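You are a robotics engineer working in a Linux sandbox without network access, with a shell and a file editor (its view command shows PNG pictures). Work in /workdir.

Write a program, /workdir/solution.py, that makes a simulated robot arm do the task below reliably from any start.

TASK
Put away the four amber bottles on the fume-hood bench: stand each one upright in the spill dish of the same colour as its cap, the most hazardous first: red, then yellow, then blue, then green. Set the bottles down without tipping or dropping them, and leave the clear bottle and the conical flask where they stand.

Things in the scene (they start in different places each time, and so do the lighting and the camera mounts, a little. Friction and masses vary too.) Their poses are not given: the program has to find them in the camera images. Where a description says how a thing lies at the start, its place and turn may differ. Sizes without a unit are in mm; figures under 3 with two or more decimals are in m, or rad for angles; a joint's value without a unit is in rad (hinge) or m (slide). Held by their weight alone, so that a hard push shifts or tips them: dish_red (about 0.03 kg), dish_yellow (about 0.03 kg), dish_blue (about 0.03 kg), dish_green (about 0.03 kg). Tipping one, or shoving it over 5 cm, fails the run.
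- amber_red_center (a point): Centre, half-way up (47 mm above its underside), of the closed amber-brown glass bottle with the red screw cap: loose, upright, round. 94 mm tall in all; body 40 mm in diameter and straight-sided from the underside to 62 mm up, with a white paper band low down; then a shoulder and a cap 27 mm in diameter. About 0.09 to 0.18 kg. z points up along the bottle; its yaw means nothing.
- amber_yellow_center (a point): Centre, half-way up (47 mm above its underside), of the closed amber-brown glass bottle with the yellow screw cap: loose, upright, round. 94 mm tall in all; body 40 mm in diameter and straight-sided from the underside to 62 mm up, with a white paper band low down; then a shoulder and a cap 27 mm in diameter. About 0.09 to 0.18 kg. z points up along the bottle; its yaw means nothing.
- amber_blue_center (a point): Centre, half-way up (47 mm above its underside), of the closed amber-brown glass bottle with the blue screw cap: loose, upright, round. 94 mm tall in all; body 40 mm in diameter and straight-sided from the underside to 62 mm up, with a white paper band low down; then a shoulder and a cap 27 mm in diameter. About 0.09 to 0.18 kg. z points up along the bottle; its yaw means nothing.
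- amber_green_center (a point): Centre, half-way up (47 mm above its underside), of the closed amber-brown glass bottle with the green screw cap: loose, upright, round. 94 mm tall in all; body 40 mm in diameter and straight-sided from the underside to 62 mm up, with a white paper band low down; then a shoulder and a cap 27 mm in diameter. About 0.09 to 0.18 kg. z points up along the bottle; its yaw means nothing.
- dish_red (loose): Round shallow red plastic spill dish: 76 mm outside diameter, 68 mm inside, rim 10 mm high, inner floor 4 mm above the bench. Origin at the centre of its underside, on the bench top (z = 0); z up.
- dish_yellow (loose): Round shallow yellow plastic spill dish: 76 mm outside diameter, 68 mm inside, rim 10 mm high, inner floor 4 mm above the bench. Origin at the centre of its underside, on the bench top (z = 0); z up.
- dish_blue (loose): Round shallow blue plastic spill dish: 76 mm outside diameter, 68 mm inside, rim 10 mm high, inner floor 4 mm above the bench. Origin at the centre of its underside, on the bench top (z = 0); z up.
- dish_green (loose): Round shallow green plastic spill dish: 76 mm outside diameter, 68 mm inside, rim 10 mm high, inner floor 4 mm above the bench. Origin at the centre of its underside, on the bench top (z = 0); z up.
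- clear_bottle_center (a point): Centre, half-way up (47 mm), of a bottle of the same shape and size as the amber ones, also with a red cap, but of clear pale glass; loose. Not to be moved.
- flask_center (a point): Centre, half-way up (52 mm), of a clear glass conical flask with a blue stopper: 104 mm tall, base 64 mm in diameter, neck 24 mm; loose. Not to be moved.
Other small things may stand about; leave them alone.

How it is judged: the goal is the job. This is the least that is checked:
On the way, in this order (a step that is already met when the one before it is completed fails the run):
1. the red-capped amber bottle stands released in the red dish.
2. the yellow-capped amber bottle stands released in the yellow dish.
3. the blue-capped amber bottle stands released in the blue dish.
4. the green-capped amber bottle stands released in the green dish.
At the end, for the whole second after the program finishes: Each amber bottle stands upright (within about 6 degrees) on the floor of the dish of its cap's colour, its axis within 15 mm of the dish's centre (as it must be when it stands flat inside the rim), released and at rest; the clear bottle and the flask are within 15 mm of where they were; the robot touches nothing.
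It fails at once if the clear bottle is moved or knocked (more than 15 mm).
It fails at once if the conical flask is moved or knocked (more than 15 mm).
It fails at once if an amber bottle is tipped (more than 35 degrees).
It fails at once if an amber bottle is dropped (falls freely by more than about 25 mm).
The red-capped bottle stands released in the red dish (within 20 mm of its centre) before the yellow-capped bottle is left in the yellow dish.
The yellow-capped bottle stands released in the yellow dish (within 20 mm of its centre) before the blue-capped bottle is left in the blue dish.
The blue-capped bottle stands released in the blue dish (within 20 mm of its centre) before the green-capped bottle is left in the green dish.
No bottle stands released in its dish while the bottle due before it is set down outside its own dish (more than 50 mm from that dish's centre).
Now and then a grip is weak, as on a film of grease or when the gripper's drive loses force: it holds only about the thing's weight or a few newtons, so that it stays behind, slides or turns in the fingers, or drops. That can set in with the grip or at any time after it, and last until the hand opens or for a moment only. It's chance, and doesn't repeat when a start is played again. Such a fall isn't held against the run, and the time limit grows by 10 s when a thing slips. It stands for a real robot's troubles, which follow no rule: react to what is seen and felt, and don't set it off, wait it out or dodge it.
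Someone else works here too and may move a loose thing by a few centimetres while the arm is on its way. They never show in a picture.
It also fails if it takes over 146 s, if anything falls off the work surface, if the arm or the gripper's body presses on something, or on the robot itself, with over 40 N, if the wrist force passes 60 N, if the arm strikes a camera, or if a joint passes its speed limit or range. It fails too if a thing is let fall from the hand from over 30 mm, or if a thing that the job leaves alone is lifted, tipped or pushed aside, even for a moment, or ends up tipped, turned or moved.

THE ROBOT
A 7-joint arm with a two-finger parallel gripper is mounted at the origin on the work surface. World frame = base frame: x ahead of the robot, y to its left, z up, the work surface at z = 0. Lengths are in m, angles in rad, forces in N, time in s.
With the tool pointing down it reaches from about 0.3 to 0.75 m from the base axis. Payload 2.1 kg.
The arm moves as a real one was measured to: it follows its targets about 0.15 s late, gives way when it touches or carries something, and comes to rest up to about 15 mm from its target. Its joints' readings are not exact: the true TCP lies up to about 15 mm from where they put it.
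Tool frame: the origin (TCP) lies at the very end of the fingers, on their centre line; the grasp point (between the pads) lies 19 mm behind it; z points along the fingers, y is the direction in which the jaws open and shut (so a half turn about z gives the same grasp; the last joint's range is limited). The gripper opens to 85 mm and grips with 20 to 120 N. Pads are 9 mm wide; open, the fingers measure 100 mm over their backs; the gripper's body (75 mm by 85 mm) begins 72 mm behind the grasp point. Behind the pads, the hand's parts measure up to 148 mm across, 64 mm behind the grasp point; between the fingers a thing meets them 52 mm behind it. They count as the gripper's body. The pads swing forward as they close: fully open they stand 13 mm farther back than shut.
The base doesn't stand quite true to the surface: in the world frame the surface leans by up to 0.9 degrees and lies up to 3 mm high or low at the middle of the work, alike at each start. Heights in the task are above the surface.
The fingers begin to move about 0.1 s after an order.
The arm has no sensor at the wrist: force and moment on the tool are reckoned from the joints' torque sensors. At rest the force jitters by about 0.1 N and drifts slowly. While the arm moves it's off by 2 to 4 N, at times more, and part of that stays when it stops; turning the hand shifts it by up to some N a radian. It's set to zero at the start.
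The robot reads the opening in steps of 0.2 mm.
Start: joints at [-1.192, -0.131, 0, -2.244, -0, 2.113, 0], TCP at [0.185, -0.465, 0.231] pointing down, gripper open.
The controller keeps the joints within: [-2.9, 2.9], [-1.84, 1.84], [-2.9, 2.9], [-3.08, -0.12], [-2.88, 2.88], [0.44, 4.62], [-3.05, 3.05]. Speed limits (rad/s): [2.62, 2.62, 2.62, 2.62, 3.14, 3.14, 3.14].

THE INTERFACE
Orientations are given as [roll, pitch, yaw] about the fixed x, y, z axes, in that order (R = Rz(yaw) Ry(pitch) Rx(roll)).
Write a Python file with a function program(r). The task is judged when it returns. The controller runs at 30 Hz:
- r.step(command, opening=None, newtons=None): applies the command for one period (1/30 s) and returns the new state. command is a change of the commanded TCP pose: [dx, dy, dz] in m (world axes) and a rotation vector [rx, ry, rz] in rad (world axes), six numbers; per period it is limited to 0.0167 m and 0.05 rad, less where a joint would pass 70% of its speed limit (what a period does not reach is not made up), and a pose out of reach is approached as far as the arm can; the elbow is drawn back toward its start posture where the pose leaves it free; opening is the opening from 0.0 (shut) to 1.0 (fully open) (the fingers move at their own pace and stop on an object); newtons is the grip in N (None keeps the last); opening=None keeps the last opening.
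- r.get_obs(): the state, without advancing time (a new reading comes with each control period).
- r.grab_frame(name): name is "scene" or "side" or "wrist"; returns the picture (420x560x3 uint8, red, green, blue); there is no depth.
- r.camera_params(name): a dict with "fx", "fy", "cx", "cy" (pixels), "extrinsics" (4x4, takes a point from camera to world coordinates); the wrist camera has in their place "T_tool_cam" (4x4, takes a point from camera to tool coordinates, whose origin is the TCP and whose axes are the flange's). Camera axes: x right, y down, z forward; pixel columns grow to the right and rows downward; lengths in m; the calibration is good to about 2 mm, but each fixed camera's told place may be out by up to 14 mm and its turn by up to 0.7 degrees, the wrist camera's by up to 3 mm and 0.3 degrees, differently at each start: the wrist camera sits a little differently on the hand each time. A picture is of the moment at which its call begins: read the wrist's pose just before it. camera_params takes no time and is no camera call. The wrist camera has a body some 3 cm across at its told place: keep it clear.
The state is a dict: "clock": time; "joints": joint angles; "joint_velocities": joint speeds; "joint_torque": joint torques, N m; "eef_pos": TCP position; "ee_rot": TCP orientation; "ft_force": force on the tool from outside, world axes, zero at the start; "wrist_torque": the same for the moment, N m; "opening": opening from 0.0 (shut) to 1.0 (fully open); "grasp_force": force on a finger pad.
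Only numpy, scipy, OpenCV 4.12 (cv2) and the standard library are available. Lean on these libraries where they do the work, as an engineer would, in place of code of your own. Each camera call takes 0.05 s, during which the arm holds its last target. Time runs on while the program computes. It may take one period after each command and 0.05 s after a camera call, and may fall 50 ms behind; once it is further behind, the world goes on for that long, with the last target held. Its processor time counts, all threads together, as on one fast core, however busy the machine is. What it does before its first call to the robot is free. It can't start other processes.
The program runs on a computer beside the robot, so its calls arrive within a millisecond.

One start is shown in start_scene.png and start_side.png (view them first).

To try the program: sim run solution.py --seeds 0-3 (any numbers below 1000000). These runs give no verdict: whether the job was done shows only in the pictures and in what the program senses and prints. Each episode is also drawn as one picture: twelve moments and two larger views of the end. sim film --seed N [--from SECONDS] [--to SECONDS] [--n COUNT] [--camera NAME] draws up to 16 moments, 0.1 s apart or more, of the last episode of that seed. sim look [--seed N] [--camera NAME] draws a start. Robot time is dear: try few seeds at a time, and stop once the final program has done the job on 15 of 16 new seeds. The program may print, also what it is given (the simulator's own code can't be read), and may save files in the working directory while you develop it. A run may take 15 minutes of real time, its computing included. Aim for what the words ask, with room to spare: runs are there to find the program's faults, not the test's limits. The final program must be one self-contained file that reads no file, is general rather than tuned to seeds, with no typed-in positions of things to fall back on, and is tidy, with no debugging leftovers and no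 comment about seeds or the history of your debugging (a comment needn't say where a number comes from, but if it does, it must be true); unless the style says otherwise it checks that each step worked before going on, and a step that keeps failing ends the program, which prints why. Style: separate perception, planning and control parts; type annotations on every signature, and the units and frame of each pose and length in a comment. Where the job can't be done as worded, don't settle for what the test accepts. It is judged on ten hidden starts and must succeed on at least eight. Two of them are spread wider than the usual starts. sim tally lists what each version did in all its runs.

View /workdir/start_scene.png

View /workdir/start_side.png

```bash
cd /workdir; ls -la; sim --help; nproc; python3 -c "import cv2,scipy,numpy;print(cv2.__version__,scipy.__version__,numpy.__version__)"
```

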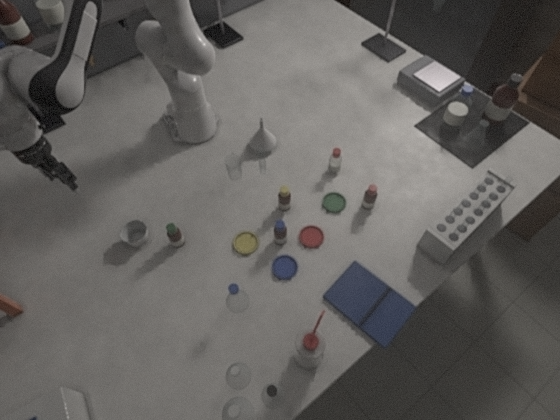

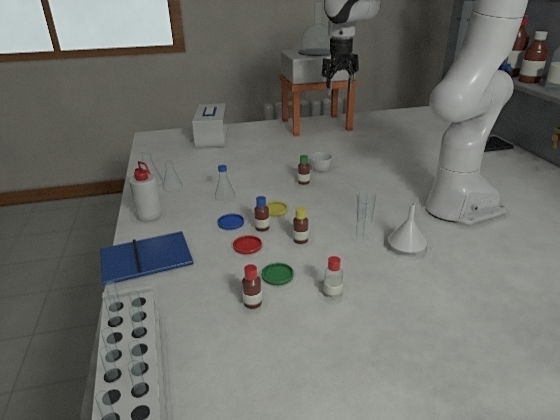

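```text
total 616
drwxr-xr-x  3 agent agent   4096 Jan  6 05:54 .
drwxr-xr-x 23 root  root    4096 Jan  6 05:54 ..
drwxr-xr-x  2 agent agent   4096 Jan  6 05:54 pics
-rw-r--r--  1 agent agent 324395 Jan  1  1970 start_scene.png
-rw-r--r--  1 agent agent 290157 Jan  1  1970 start_side.png
usage: sim [-h] {run,look,film,tally} ...

positional arguments:
  {run,look,film,tally}

options:
  -h, --help            show this help message and exit
4
4.12.0 1.16.1 2.3.5
```

```bash
cd /workdir; for c in run look film tally; do sim $c --help; done; ls pics
cat > probe.py <<'E'
import numpy as np, cv2, pickle
def program(r):
    np.set_printoptions(precision=4,suppress=True)
    print(r.get_obs())
    for n in ("scene","side","wrist"):
        print(n,r.camera_params(n))
        cv2.imwrite(f"p_{n}.png",r.grab_frame(n)[:,:,::-1])
    print([a for a in dir(r)])
E
sim run probe.py --seeds 0
```

```text
usage: sim run [-h] [--seeds SEEDS] [--film] program

positional arguments:
  program

options:
  -h, --help     show this help message and exit
  --seeds SEEDS
  --film
usage: sim look [-h] [--seed SEED] [--camera CAMERA]

options:
  -h, --help       show this help message and exit
  --seed SEED
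  --camera CAMERA
usage: sim film [-h] [--seed SEED] [--from START] [--to STOP] [--n N]
                [--camera CAMERA]

options:
  -h, --help       show this help message and exit
  --seed SEED
  --from START
  --to STOP
  --n N
  --camera CAMERA
usage: sim tally [-h] [program]

positional arguments:
  program

options:
  -h, --help  show this help message and exit
seed 0: ran (1.45 s)
  peaks (forces smoothed over 0.04 s; joint_speed as a share of its limit): {'wrist_N': 0.06, 'joint_speed': 0.0}
  printed:
    {'clock': 0.0, 'joints': array([-1.192 , -0.1277, -0.    , -2.2429, -0.    ,  2.1127,  0.    ]), 'joint_velocities': array([-0.0029, -0.0016, -0.0024,  0.0005,  0.0017,  0.0041, -0.0006]), 'joint_torque': array([  0.113 , -26.7504,   0.0067,  23.5582,   0.6912,   2.4722,
            -0.0483]), 'eef_pos': array([ 0.1849, -0.4646,  0.23  ]), 'ee_rot': array([-3.1416,  0.0025, -1.192 ]), 'ft_force': array([0., 0., 0.]), 'wrist_torque': array([-0.0025, -0.0016, -0.0038]), 'grasp_force': 0.0, 'opening': 1.0009484777517563}
    scene {'fx': 384.0806960911051, 'fy': 384.0806960911051, 'cx': 281.4462406125769, 'cy': 214.2214646364413, 'extrinsics': array([[ 0.6202,  0.6645, -0.4169,  0.9915],
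           [ 0.7844, -0.5212,  0.3362, -0.4046],
           [ 0.0061, -0.5355, -0.8445,  1.0655],
           [ 0.    ,  0.    ,  0.    ,  1.    ]])}
    side {'fx': 433.35556902206895, 'fy': 433.35556902206895, 'cx': 285.37155189522656, 'cy': 207.81645274542782, 'extrinsics': array([[-0.9842,  0.0567, -0.1679,  0.7089],
           [ 0.1737,  0.4969, -0.8503,  0.9511],
           [ 0.0352, -0.866 , -0.4988,  0.6253],
           [ 0.    ,  0.    ,  0.    ,  1.    ]])}
    wrist {'fx': 313.58413284539074, 'fy': 313.58413284539074, 'cx': 275.2162139444607, 'cy': 203.0611579659445, 'T_tool_cam': array([[-0.001 ,  0.9675,  0.253 , -0.0709],
           [-1.    , -0.0009, -0.0005,  0.0082],
           [-0.0003, -0.253 ,  0.9675, -0.1711],
           [ 0.    ,  0.    ,  0.    ,  1.    ]])}
    ['IKError', '__class__', '__delattr__', '__dict__', '__dir__', '__doc__', '__eq__', '__format__', '__ge__', '__getattribute__', '__getstate__', '__gt__', '__hash__', '__init__', '__init_subclass__', '__le__', '__lt__', '__module__', '__ne__', '__new__', '__reduce__', '__reduce_ex__', '__repr__', '__setattr__', '__sizeof__', '__str__', '__subclasshook__', '__weakref__', 'camera_params', 'get_obs', 'grab_frame', 'step']
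1 run
```

```bash
cd /workdir; for s in 1 2 3 4 5 6; do sim look --seed $s; done; ls pics; sim look --seed 1 --camera side
```

View /workdir/p_wrist.png

```text
picture: /workdir/pics/look_1.png
picture: /workdir/pics/look_2.png
picture: /workdir/pics/look_3.png
picture: /workdir/pics/look_4.png
picture: /workdir/pics/look_5.png
picture: /workdir/pics/look_6.png
look_1.png
look_2.png
look_3.png
look_4.png
look_5.png
look_6.png
picture: /workdir/pics/look_7.png
```

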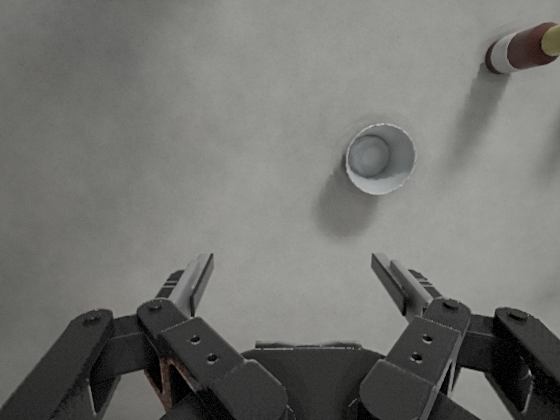

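```bash
cd /workdir; python3 -c "
import cv2,numpy as np
a=[cv2.imread(f'pics/look_{i}.png') for i in range(1,7)]
print(a[0].shape)
cv2.imwrite('m.png',np.vstack([np.hstack(a[i:i+2]) for i in (0,2,4)]))"
```

View /workdir/m.png

```text
(420, 560, 3)
```

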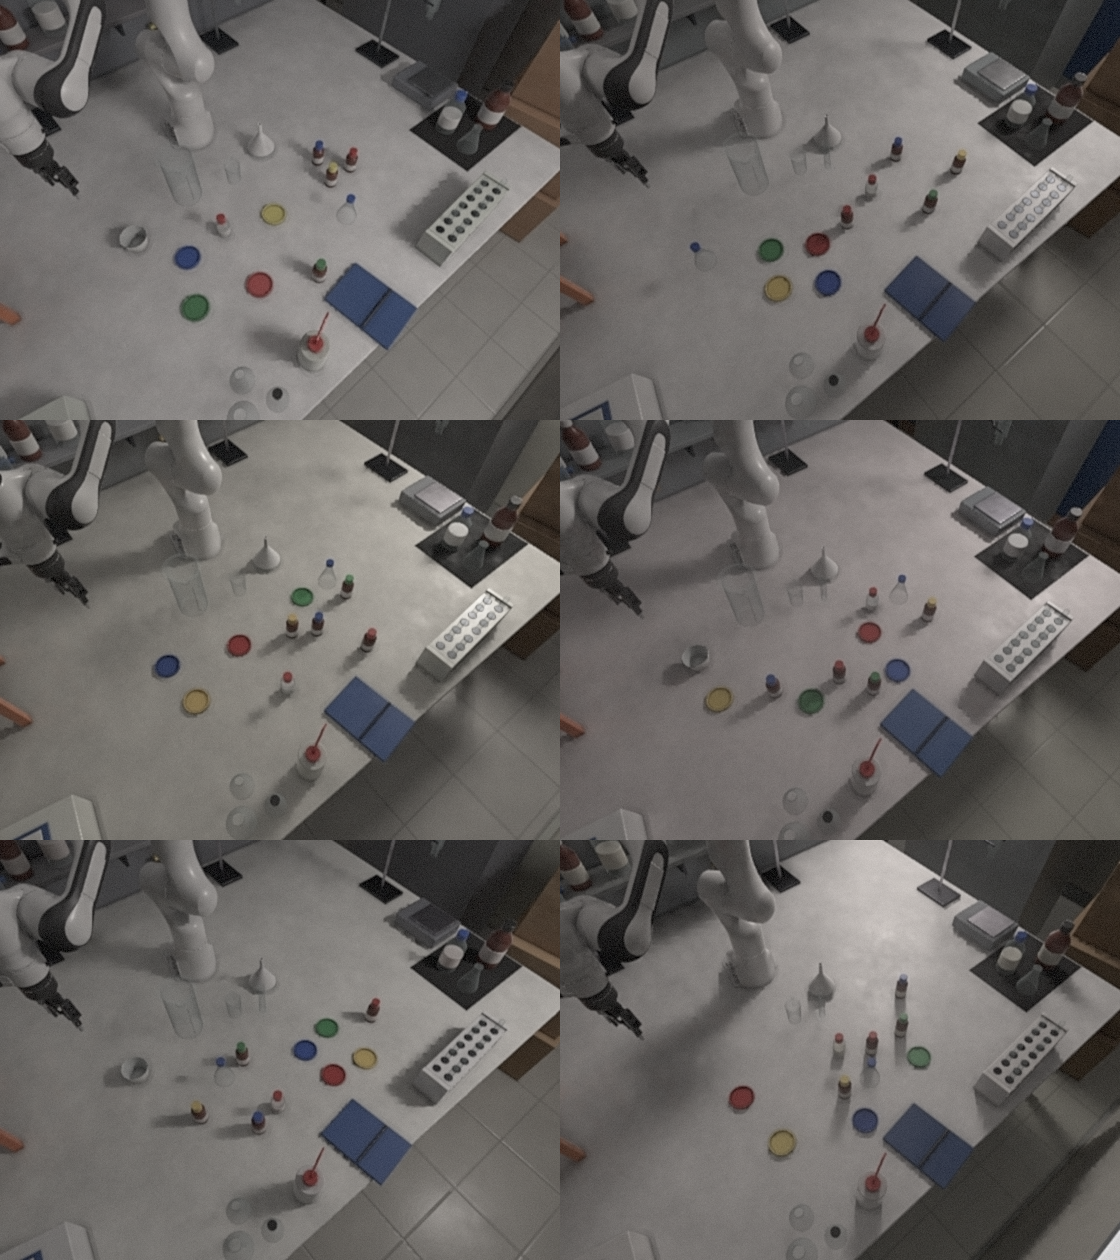

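```bash
cd /workdir; mkdir -p data; cat > probe.py <<'E'
import numpy as np, cv2, pickle, time
from scipy.spatial.transform import Rotation as Ro
def program(r):
    np.set_printoptions(precision=4,suppress=True)
    o=r.get_obs(); cp=o['eef_pos'].copy(); cR=Ro.from_euler('xyz',o['ee_rot'])
    D=dict(frames=[],log=[])
    def snap(n):
        o=r.get_obs(); D['frames'].append((n,o,r.camera_params(n),r.grab_frame(n)))
    def go(p,yaw,T,hold=25,op=None):
        nonlocal cp,cR
        p=np.array(p); R=Ro.from_euler('xyz',[np.pi,0,yaw]); n=int(T*30); dp=p-cp; dr=(R*cR.inv()).as_rotvec(); s0=0
        for i in range(1,n+hold+1):
            t=min(i/n,1); s=t**3*(10-15*t+6*t*t)
            o=r.step(np.r_[dp,dr]*(s-s0),op); s0=s
            D['log'].append((cp+dp*s,o))
        cp,cR=p,R
        print(p,o['eef_pos']-p,(Ro.from_euler('xyz',o['ee_rot'])*R.inv()).as_rotvec(),o['ft_force'])
    snap('scene');snap('side');snap('wrist')
    go([.52,-.18,.33],0,2.5);snap('wrist')
    go([.52,0,.33],0,1.2);snap('wrist')
    go([.52,.18,.33],0,1.2);snap('wrist');snap('scene');snap('side')
    go([.52,.12,.17],0,1.2);snap('wrist')
    go([.52,-.05,.17],0,1.2,op=.5);snap('wrist')
    go([.52,-.05,.17],1.2,1.8,op=0);snap('wrist')
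    pickle.dump(D,open(f'data/probe_{int(time.time()*1000)}.pkl','wb'))
E
sim run probe.py --seeds 1,4,6; ls data
```

```text
seed 1: ran (15.95 s)
  peaks (forces smoothed over 0.04 s; joint_speed as a share of its limit): {'wrist_N': 1.44, 'joint_speed': 0.39}
  printed:
    [ 0.52 -0.18  0.33] [ 0.0032  0.0011 -0.0013] [ 0.0037 -0.0274 -0.0189] [ 0.238   5.1097 -0.0283]
    [0.52 0.   0.33] [ 0.0051 -0.002   0.0003] [-0.0028 -0.0042  0.0219] [1.8777 4.5693 1.7332]
    [0.52 0.18 0.33] [-0.0013  0.0013 -0.0009] [ 0.0151 -0.0053  0.0184] [0.7717 2.8681 0.623 ]
    [0.52 0.12 0.17] [-0.0021  0.0014 -0.001 ] [ 0.0041  0.02   -0.0199] [1.6771 3.9633 1.2466]
    [ 0.52 -0.05  0.17] [-0.0006  0.0009 -0.0011] [ 0.0039  0.0207 -0.0174] [ 2.1718  2.7144 -1.6637]
    [ 0.52 -0.05  0.17] [-0.0006  0.0006 -0.0012] [ 0.0049  0.0206 -0.0175] [-0.7222  7.39   -1.3472]
seed 4: ran (15.95 s)
  peaks (forces smoothed over 0.04 s; joint_speed as a share of its limit): {'wrist_N': 1.43, 'joint_speed': 0.39}
  printed:
    [ 0.52 -0.18  0.33] [ 0.0032  0.0011 -0.0013] [ 0.0037 -0.0274 -0.0189] [4.0011 0.3121 1.2197]
    [0.52 0.   0.33] [ 0.0051 -0.002   0.0002] [-0.0028 -0.0042  0.0219] [4.383  0.8952 0.2878]
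    [0.52 0.18 0.33] [-0.0013  0.0013 -0.0009] [ 0.0151 -0.0053  0.0184] [ 4.8814  0.4225 -0.6024]
    [0.52 0.12 0.17] [-0.0021  0.0014 -0.001 ] [ 0.004  0.02  -0.02 ] [ 3.9067 -0.2495  1.3893]
    [ 0.52 -0.05  0.17] [-0.0006  0.0009 -0.0011] [ 0.0039  0.0207 -0.0174] [4.3385 1.1219 0.1346]
    [ 0.52 -0.05  0.17] [-0.0006  0.0007 -0.0012] [ 0.0049  0.0206 -0.0175] [6.6304 2.2382 0.1786]
seed 6: ran (15.95 s)
  peaks (forces smoothed over 0.04 s; joint_speed as a share of its limit): {'wrist_N': 1.44, 'joint_speed': 0.39}
  printed:
    [ 0.52 -0.18  0.33] [ 0.0033  0.0011 -0.0013] [ 0.0037 -0.0274 -0.0189] [-1.6673 -1.25    0.3664]
    [0.52 0.   0.33] [ 0.0051 -0.002   0.0002] [-0.0028 -0.0042  0.0219] [-5.4542 -1.5857  1.1007]
    [0.52 0.18 0.33] [-0.0013  0.0013 -0.0009] [ 0.0151 -0.0053  0.0185] [-3.8525 -1.1223  1.5252]
    [0.52 0.12 0.17] [-0.0021  0.0014 -0.001 ] [ 0.0041  0.02   -0.02  ] [-2.6208 -2.6687 -0.3269]
    [ 0.52 -0.05  0.17] [-0.0006  0.0009 -0.0011] [ 0.0039  0.0207 -0.0174] [-2.8453 -1.0518  0.8539]
    [ 0.52 -0.05  0.17] [-0.0006  0.0007 -0.0012] [ 0.0049  0.0206 -0.0175] [-4.3157 -3.5906 -0.1569]
seed 1 drawn, picture: /workdir/pics/film_4_1.png
seed 4 drawn, picture: /workdir/pics/film_4_4.png
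seed 6 drawn, picture: /workdir/pics/film_4_6.png
3 run
probe_1799215062752.pkl
probe_1799215063345.pkl
probe_1799215064313.pkl
```

```bash
cd /workdir; python3 -c "
import cv2,numpy as np,pickle,glob
for k,f in enumerate(sorted(glob.glob('data/probe*'))):
  D=pickle.load(open(f,'rb'));F=D['frames']
  a=[F[i][3][:,:,::-1] for i in (3,4,5,8,9,10)]
  cv2.imwrite(f'm{k}.png',np.vstack([np.hstack(a[i:i+3]) for i in (0,3)]))
"; python3 -c "import matplotlib; print('mpl')"
```

View /workdir/m0.png

View /workdir/m1.png

View /workdir/m2.png

```text
Traceback (most recent call last):
  File "<string>", line 1, in <module>
    import matplotlib; print('mpl')
    ^^^^^^^^^^^^^^^^^
ModuleNotFoundError: No module named 'matplotlib'
```

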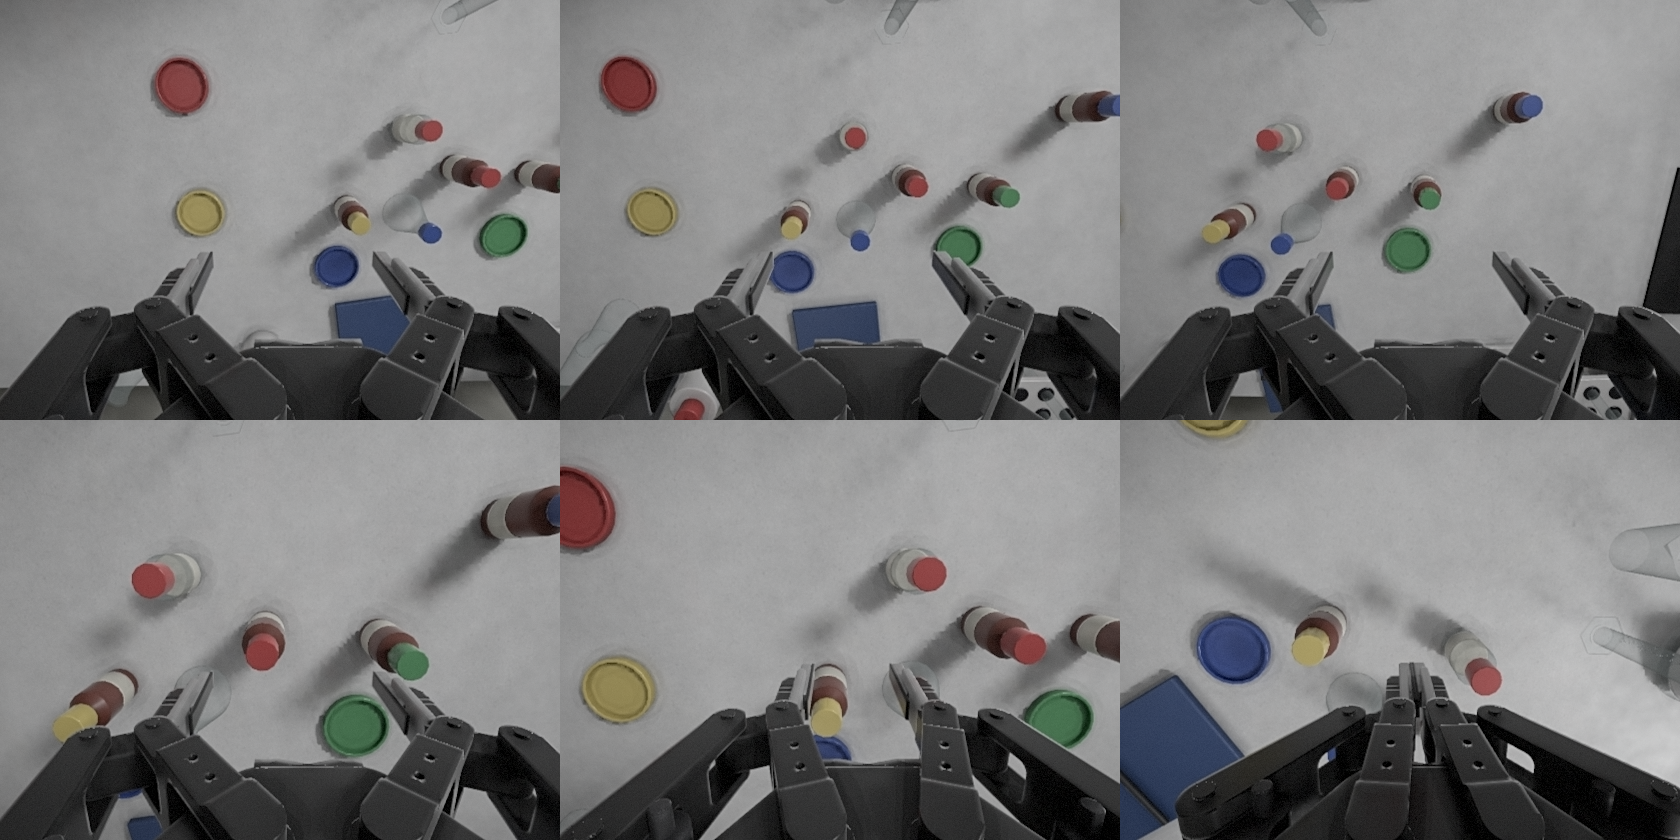

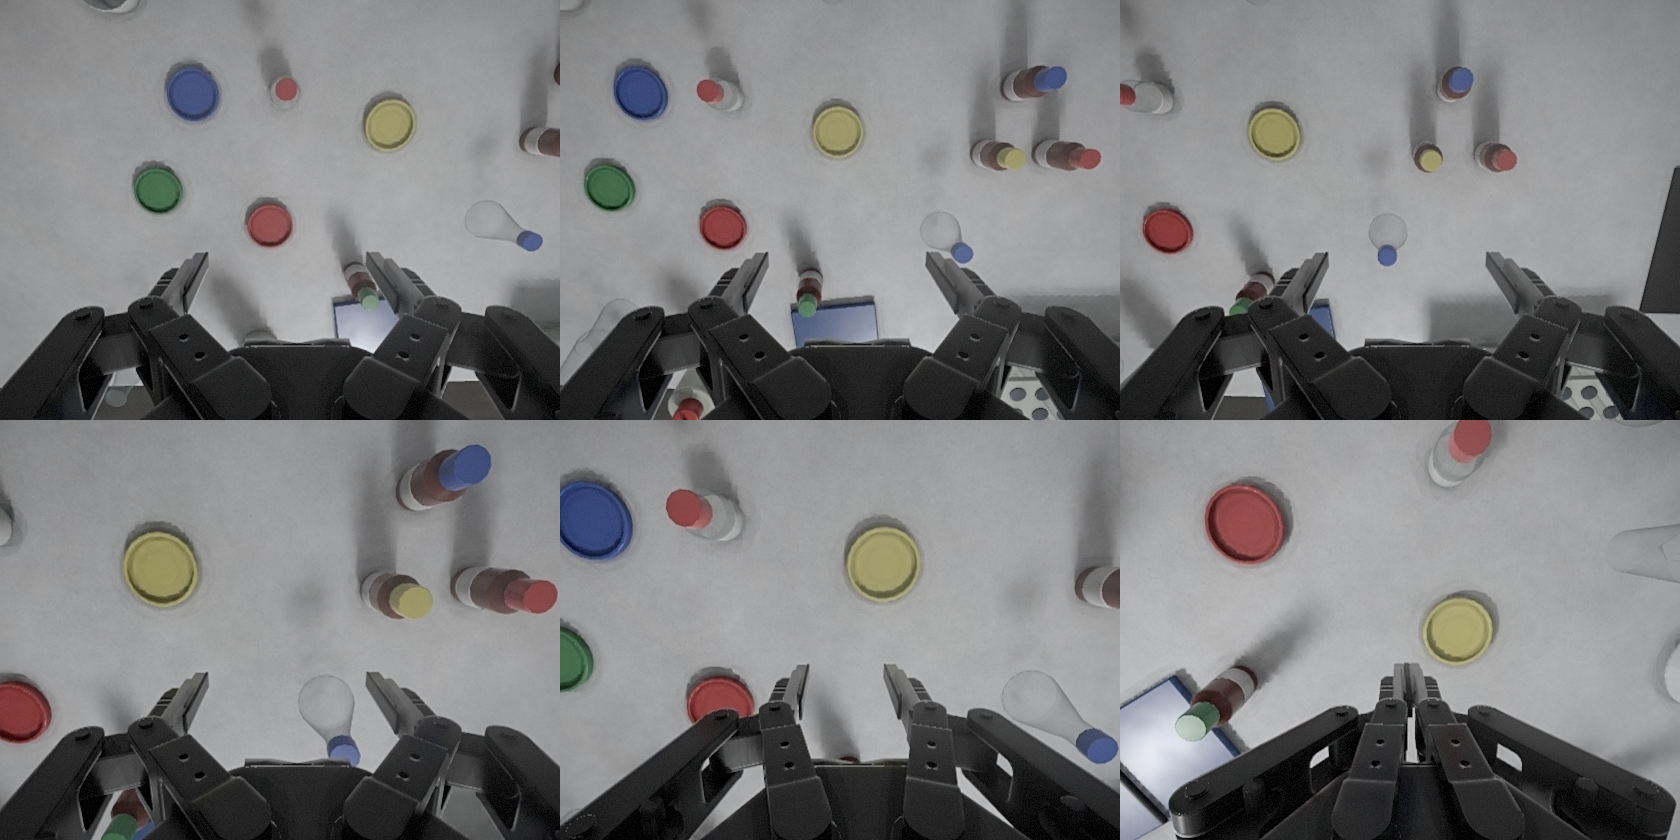

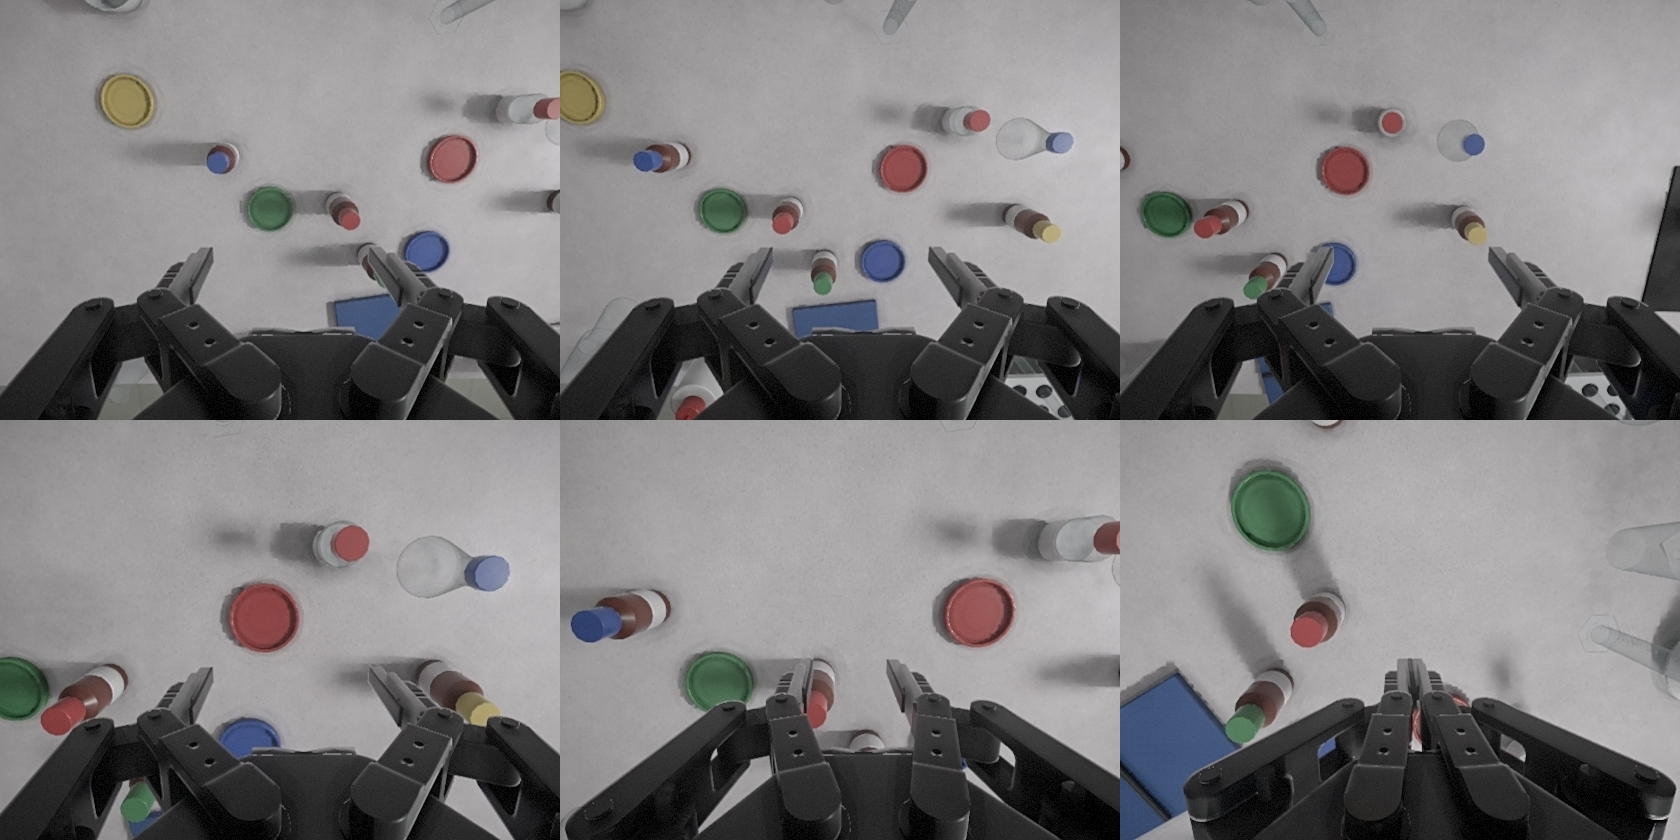

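```bash
cd /workdir; python3 -c "
import cv2,numpy as np,pickle,glob
from scipy.spatial.transform import Rotation as Ro
np.set_printoptions(precision=4,suppress=True,linewidth=200)
fs=sorted(glob.glob('data/probe*'))
D=[pickle.load(open(f,'rb')) for f in fs]
def crop(k,i,x,y): return cv2.resize(D[k]['frames'][i][3][y:y+140,x:x+186,::-1],None,fx=3,fy=3,interpolation=cv2.INTER_CUBIC)
a=[crop(0,9,370,150),crop(0,8,120,130),crop(1,8,374,20),crop(1,10,0,220),crop(2,9,0,130),crop(2,8,330,70)]
s=cv2.imread('start_side.png'); a+=[cv2.resize(s[245:315,230:323],(558,420),interpolation=cv2.INTER_CUBIC),crop(0,1,190,150),crop(0,0,230,140)]
cv2.imwrite('m.png',np.vstack([np.hstack(a[i:i+3]) for i in (0,3,6)]))
for i,(c,o) in enumerate(D[0]['log']):
  if i%5==0 and i>95 and i<330: print(round(o['clock'],2),c,o['eef_pos']-c,o['ee_rot'],o['ft_force'],round(o['opening'],3))
for c,o in D[0]['log'][280:]: print(round(o['opening'],3),round(o['grasp_force'],1),end=' | ')
for d in D: print(d['frames'][3][2])
"
```

View /workdir/m.png

```text
3.57 [ 0.52 -0.18  0.33] [ 0.0033  0.0011 -0.0013] [-3.1376 -0.0274 -0.0187] [-1.5572 -1.4036  0.2583] 1.001
3.73 [ 0.52   -0.1736  0.33  ] [ 0.0033 -0.0049 -0.0013] [-3.1373 -0.0272 -0.0179] [-2.4311 -1.3496  0.3905] 1.001
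3.9 [ 0.52   -0.1493  0.33  ] [ 0.0045 -0.0226 -0.0016] [-3.136  -0.0242 -0.0058] [-3.3586 -0.9805 -0.1646] 1.001
4.07 [ 0.52   -0.1086  0.33  ] [ 0.0089 -0.0387 -0.0021] [-3.1331 -0.0156  0.0167] [-2.9425 -2.5958  0.6096] 1.001
4.23 [ 0.52   -0.0624  0.33  ] [ 0.0123 -0.0409 -0.0015] [-3.1354 -0.0077  0.0263] [-2.8979 -1.4115  0.1962] 1.001
4.4 [ 0.52   -0.0243  0.33  ] [ 0.0106 -0.0303 -0.0005] [ 3.1393 -0.005   0.031 ] [-2.3598  0.0154 -0.2184] 1.001
4.57 [ 0.52   -0.0039  0.33  ] [ 0.0072 -0.015   0.0004] [ 3.133  -0.0046  0.0309] [-3.1228 -0.4837  1.7301] 1.001
4.73 [0.52 0.   0.33] [ 0.0057 -0.0031  0.0002] [ 3.1315 -0.004   0.0279] [-4.3055 -0.2385 -0.1808] 1.001
4.9 [0.52 0.   0.33] [ 0.0055 -0.0021 -0.0001] [ 3.1321 -0.0034  0.0246] [-5.5376 -0.2404 -0.1362] 1.001
5.07 [0.52 0.   0.33] [ 0.0054 -0.0035  0.0001] [ 3.1338 -0.0038  0.0218] [-5.3439 -1.1386  0.2116] 1.001
5.23 [0.52 0.   0.33] [ 0.0053 -0.0027  0.0002] [ 3.1355 -0.0039  0.0224] [-5.0865 -1.614  -0.2764] 1.001
5.4 [0.52 0.   0.33] [ 0.0052 -0.0021  0.0002] [ 3.1371 -0.004   0.0224] [-5.8528 -0.5673  0.7797] 1.001
5.57 [0.52 0.   0.33] [ 0.0051 -0.002   0.0002] [ 3.1388 -0.0041  0.0219] [-5.4542 -1.5857  1.1007] 1.001
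5.78 [0.52   0.0039 0.33  ] [ 0.005  -0.0054  0.0003] [ 3.1404 -0.0042  0.0216] [-5.1813 -1.014   0.7792] 1.001
5.95 [0.52   0.0243 0.33  ] [ 0.0049 -0.0209  0.0003] [ 3.141  -0.0043  0.0217] [-3.4725 -1.1799 -1.6635] 1.001
6.12 [0.52   0.0624 0.33  ] [ 0.0043 -0.0364  0.0003] [ 3.141  -0.0043  0.0235] [-3.64   -2.0487 -0.5699] 1.001
6.28 [0.52   0.1086 0.33  ] [ 0.0005 -0.0407 -0.0001] [ 3.138  -0.0039  0.027 ] [-4.4303  0.0883  0.8545] 1.001
6.45 [0.52   0.1493 0.33  ] [-0.0054 -0.0334 -0.0003] [ 3.1359 -0.005   0.0287] [-4.001  -1.2403 -0.9428] 1.001
6.62 [0.52   0.1736 0.33  ] [-0.0067 -0.0182  0.0002] [ 3.1414 -0.0076  0.0268] [-3.4008 -1.156  -1.1316] 1.001
6.78 [0.52 0.18 0.33] [-0.0047 -0.0028 -0.0009] [-3.1341 -0.0063  0.0232] [-4.3533  1.5432  0.5071] 1.001
6.95 [0.52 0.18 0.33] [-0.0022  0.0019 -0.0017] [-3.1303 -0.0048  0.0204] [-3.4255  0.0352  0.3287] 1.001
7.12 [0.52 0.18 0.33] [-0.0011  0.0004 -0.0014] [-3.129  -0.0054  0.0171] [-5.356  -0.8754  0.5809] 1.001
7.28 [0.52 0.18 0.33] [-0.0012  0.0009 -0.0011] [-3.1281 -0.0055  0.0179] [-4.4338 -0.971   1.1897] 1.001
7.45 [0.52 0.18 0.33] [-0.0013  0.0013 -0.001 ] [-3.1274 -0.0055  0.0185] [-4.4009 -0.8715  1.2013] 1.001
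7.62 [0.52 0.18 0.33] [-0.0013  0.0013 -0.0009] [-3.1267 -0.0054  0.0184] [-4.1145 -1.1532  1.4231] 1.001
7.93 [0.52   0.1793 0.3282] [-0.0014  0.0022  0.001 ] [-3.1262 -0.0055  0.0185] [-3.79   -0.4298  1.5123] 1.001
8.1 [0.52   0.1738 0.3134] [-0.0011  0.0067  0.0146] [-3.127  -0.0036  0.0176] [-4.9449 -0.2472  2.7689] 1.001
8.27 [0.52   0.1621 0.2823] [-0.0028  0.0116  0.0321] [-3.1331  0.0157  0.0087] [-4.2099  1.2213  1.3795] 1.001
8.43 [0.52   0.1469 0.2417] [-0.0025  0.0139  0.0378] [-3.1383  0.027  -0.0106] [-3.6647  0.3197  1.9959] 1.001
8.6 [0.52   0.1326 0.2036] [-0.0028  0.0125  0.0317] [-3.1404  0.0317 -0.0197] [-3.7478  0.4013  0.5778] 1.001
8.77 [0.52   0.1232 0.1786] [-0.0036  0.0077  0.0185] [-3.14    0.0308 -0.0215] [-4.0667 -0.3101 -0.6427] 1.001
8.93 [0.52   0.1201 0.1703] [-0.0037  0.0027  0.004 ] [-3.1388  0.0271 -0.0213] [-3.6835 -0.4542 -0.2383] 1.001
9.1 [0.52 0.12 0.17] [-0.0028  0.0009 -0.0012] [-3.1375  0.0228 -0.0208] [-2.8044 -0.3735 -0.1216] 1.001
9.27 [0.52 0.12 0.17] [-0.0022  0.0015 -0.001 ] [-3.137   0.0204 -0.0199] [-3.248  -2.1669 -0.3323] 1.001
9.43 [0.52 0.12 0.17] [-0.0021  0.0016 -0.001 ] [-3.1372  0.0201 -0.0198] [-2.8617 -2.7843 -0.4904] 1.001
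9.6 [0.52 0.12 0.17] [-0.0021  0.0014 -0.001 ] [-3.1374  0.0201 -0.02  ] [-2.5468 -2.6676 -0.2265] 1.001
9.77 [0.52 0.12 0.17] [-0.0021  0.0014 -0.001 ] [-3.1377  0.02   -0.02  ] [-2.6084 -2.717  -0.2891] 1.001
9.98 [0.52   0.1191 0.17  ] [-0.0021  0.0023 -0.0011] [-3.1379  0.02   -0.0199] [-2.7719 -2.3534 -0.3966] 1.001
10.15 [0.52  0.107 0.17 ] [-0.0018  0.013  -0.0011] [-3.1381  0.0199 -0.0199] [-3.7863 -0.7948  1.2597] 0.727
10.32 [0.52  0.077 0.17 ] [ 0.0005  0.0302 -0.0015] [-3.1391  0.0205 -0.0202] [-5.0121  0.8673  0.905 ] 0.502
10.48 [0.52  0.035 0.17 ] [ 0.0022  0.0391 -0.0029] [-3.1408  0.0245 -0.0222] [-2.392   1.4588  1.5795] 0.499
10.65 [ 0.52  -0.007  0.17 ] [ 0.0022  0.0342 -0.0025] [-3.1404  0.0256 -0.0253] [-3.6365 -0.9771  0.676 ] 0.499
10.82 [ 0.52  -0.037  0.17 ] [ 0.0009  0.0213 -0.0015] [-3.139   0.0236 -0.026 ] [-2.1717 -1.1654  0.2434] 0.499
10.98 [ 0.52   -0.0491  0.17  ] [-0.0003  0.0065 -0.0012] [-3.1383  0.0217 -0.0239] [-4.1322 -1.9084 -0.3803] 0.499
11.15 [ 0.52 -0.05  0.17] [-0.0007 -0.0003 -0.0011] [-3.1381  0.0208 -0.0205] [-3.3825 -1.1839  0.0049] 0.499
11.32 [ 0.52 -0.05  0.17] [-0.0007 -0.0001 -0.0011] [-3.138   0.0207 -0.0193] [-2.7587 -0.9675  0.4835] 0.499
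1.001 0.0 | 1.001 0.0 | 1.001 0.0 | 1.001 0.0 | 1.001 0.0 | 1.001 0.0 | 0.959 0.0 | 0.901 0.0 | 0.844 0.0 | 0.786 0.0 | 0.727 0.0 | 0.668 0.0 | 0.609 0.0 | 0.551 0.0 | 0.507 0.0 | 0.502 0.0 | 0.499 0.0 | 0.499 0.0 | 0.499 0.0 | 0.499 0.0 | 0.499 0.0 | 0.499 0.0 | 0.499 0.0 | 0.499 0.0 | 0.499 0.0 | 0.499 0.0 | 0.499 0.0 | 0.499 0.0 | 0.499 0.0 | 0.499 0.0 | 0.499 0.0 | 0.499 0.0 | 0.499 0.0 | 0.499 0.0 | 0.499 0.0 | 0.499 0.0 | 0.499 0.0 | 0.499 0.0 | 0.499 0.0 | 0.499 0.0 | 0.499 0.0 | 0.499 0.0 | 0.499 0.0 | 0.499 0.0 | 0.499 0.0 | 0.499 0.0 | 0.499 0.0 | 0.499 0.0 | 0.499 0.0 | 0.499 0.0 | 0.499 0.0 | 0.499 0.0 | 0.499 0.0 | 0.499 0.0 | 0.499 0.0 | 0.499 0.0 | 0.499 0.0 | 0.499 0.0 | 0.499 0.0 | 0.499 0.0 | 0.499 0.0 | 0.499 0.0 | 0.499 0.0 | 0.499 0.0 | 0.499 0.0 | 0.499 0.0 | 0.499 0.0 | 0.458 0.0 | 0.401 0.0 | 0.343 0.0 | 0.284 0.0 | 0.225 0.0 | 0.166 0.0 | 0.108 0.0 | 0.051 0.0 | 0.007 0.0 | 0.0 0.0 | 0.0 0.0 | 0.0 0.0 | 0.0 0.0 | 0.0 0.0 | 0.0 0.0 | 0.0 0.0 | 0.0 0.0 | 0.0 0.0 | 0.0 0.0 | 0.0 0.0 | 0.0 0.0 | 0.0 0.0 | 0.0 0.0 | 0.0 0.0 | 0.0 0.0 | 0.0 0.0 | 0.0 0.0 | 0.0 0.0 | 0.0 0.0 | 0.0 0.0 | 0.0 0.0 | 0.0 0.0 | 0.0 0.0 | 0.0 0.0 | 0.0 0.0 | 0.0 0.0 | 0.0 0.0 | 0.0 0.0 | 0.0 0.0 | 0.0 0.0 | 0.0 0.0 | 0.0 0.0 | 0.0 0.0 | 0.0 0.0 | 0.0 0.0 | 0.0 0.0 | 0.0 0.0 | 0.0 0.0 | 0.0 0.0 | 0.0 0.0 | 0.0 0.0 | 0.0 0.0 | 0.0 0.0 | 0.0 0.0 | 0.0 0.0 | 0.0 0.0 | 0.0 0.0 | 0.0 0.0 | 0.0 0.0 | 0.0 0.0 | 0.0 0.0 | 0.0 0.0 | 0.0 0.0 | 0.0 0.0 | 0.0 0.0 | 0.0 0.0 | 0.0 0.0 | 0.0 0.0 | 0.0 0.0 | 0.0 0.0 | 0.0 0.0 | 0.0 0.0 | 0.0 0.0 | 0.0 0.0 | 0.0 0.0 | 0.0 0.0 | {'fx': 313.58413284539074, 'fy': 313.58413284539074, 'cx': 275.2162139444607, 'cy': 203.0611579659445, 'T_tool_cam': array([[-0.001 ,  0.9675,  0.253 , -0.0709],
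       [-1.    , -0.0009, -0.0005,  0.0082],
       [-0.0003, -0.253 ,  0.9675, -0.1711],
       [ 0.    ,  0.    ,  0.    ,  1.    ]])}
{'fx': 313.58413284539074, 'fy': 313.58413284539074, 'cx': 275.2162139444607, 'cy': 203.0611579659445, 'T_tool_cam': array([[-0.001 ,  0.9675,  0.253 , -0.0709],
       [-1.    , -0.0009, -0.0005,  0.0082],
       [-0.0003, -0.253 ,  0.9675, -0.1711],
       [ 0.    ,  0.    ,  0.    ,  1.    ]])}
{'fx': 313.58413284539074, 'fy': 313.58413284539074, 'cx': 275.2162139444607, 'cy': 203.0611579659445, 'T_tool_cam': array([[-0.001 ,  0.9675,  0.253 , -0.0709],
       [-1.    , -0.0009, -0.0005,  0.0082],
       [-0.0003, -0.253 ,  0.9675, -0.1711],
       [ 0.    ,  0.    ,  0.    ,  1.    ]])}
```

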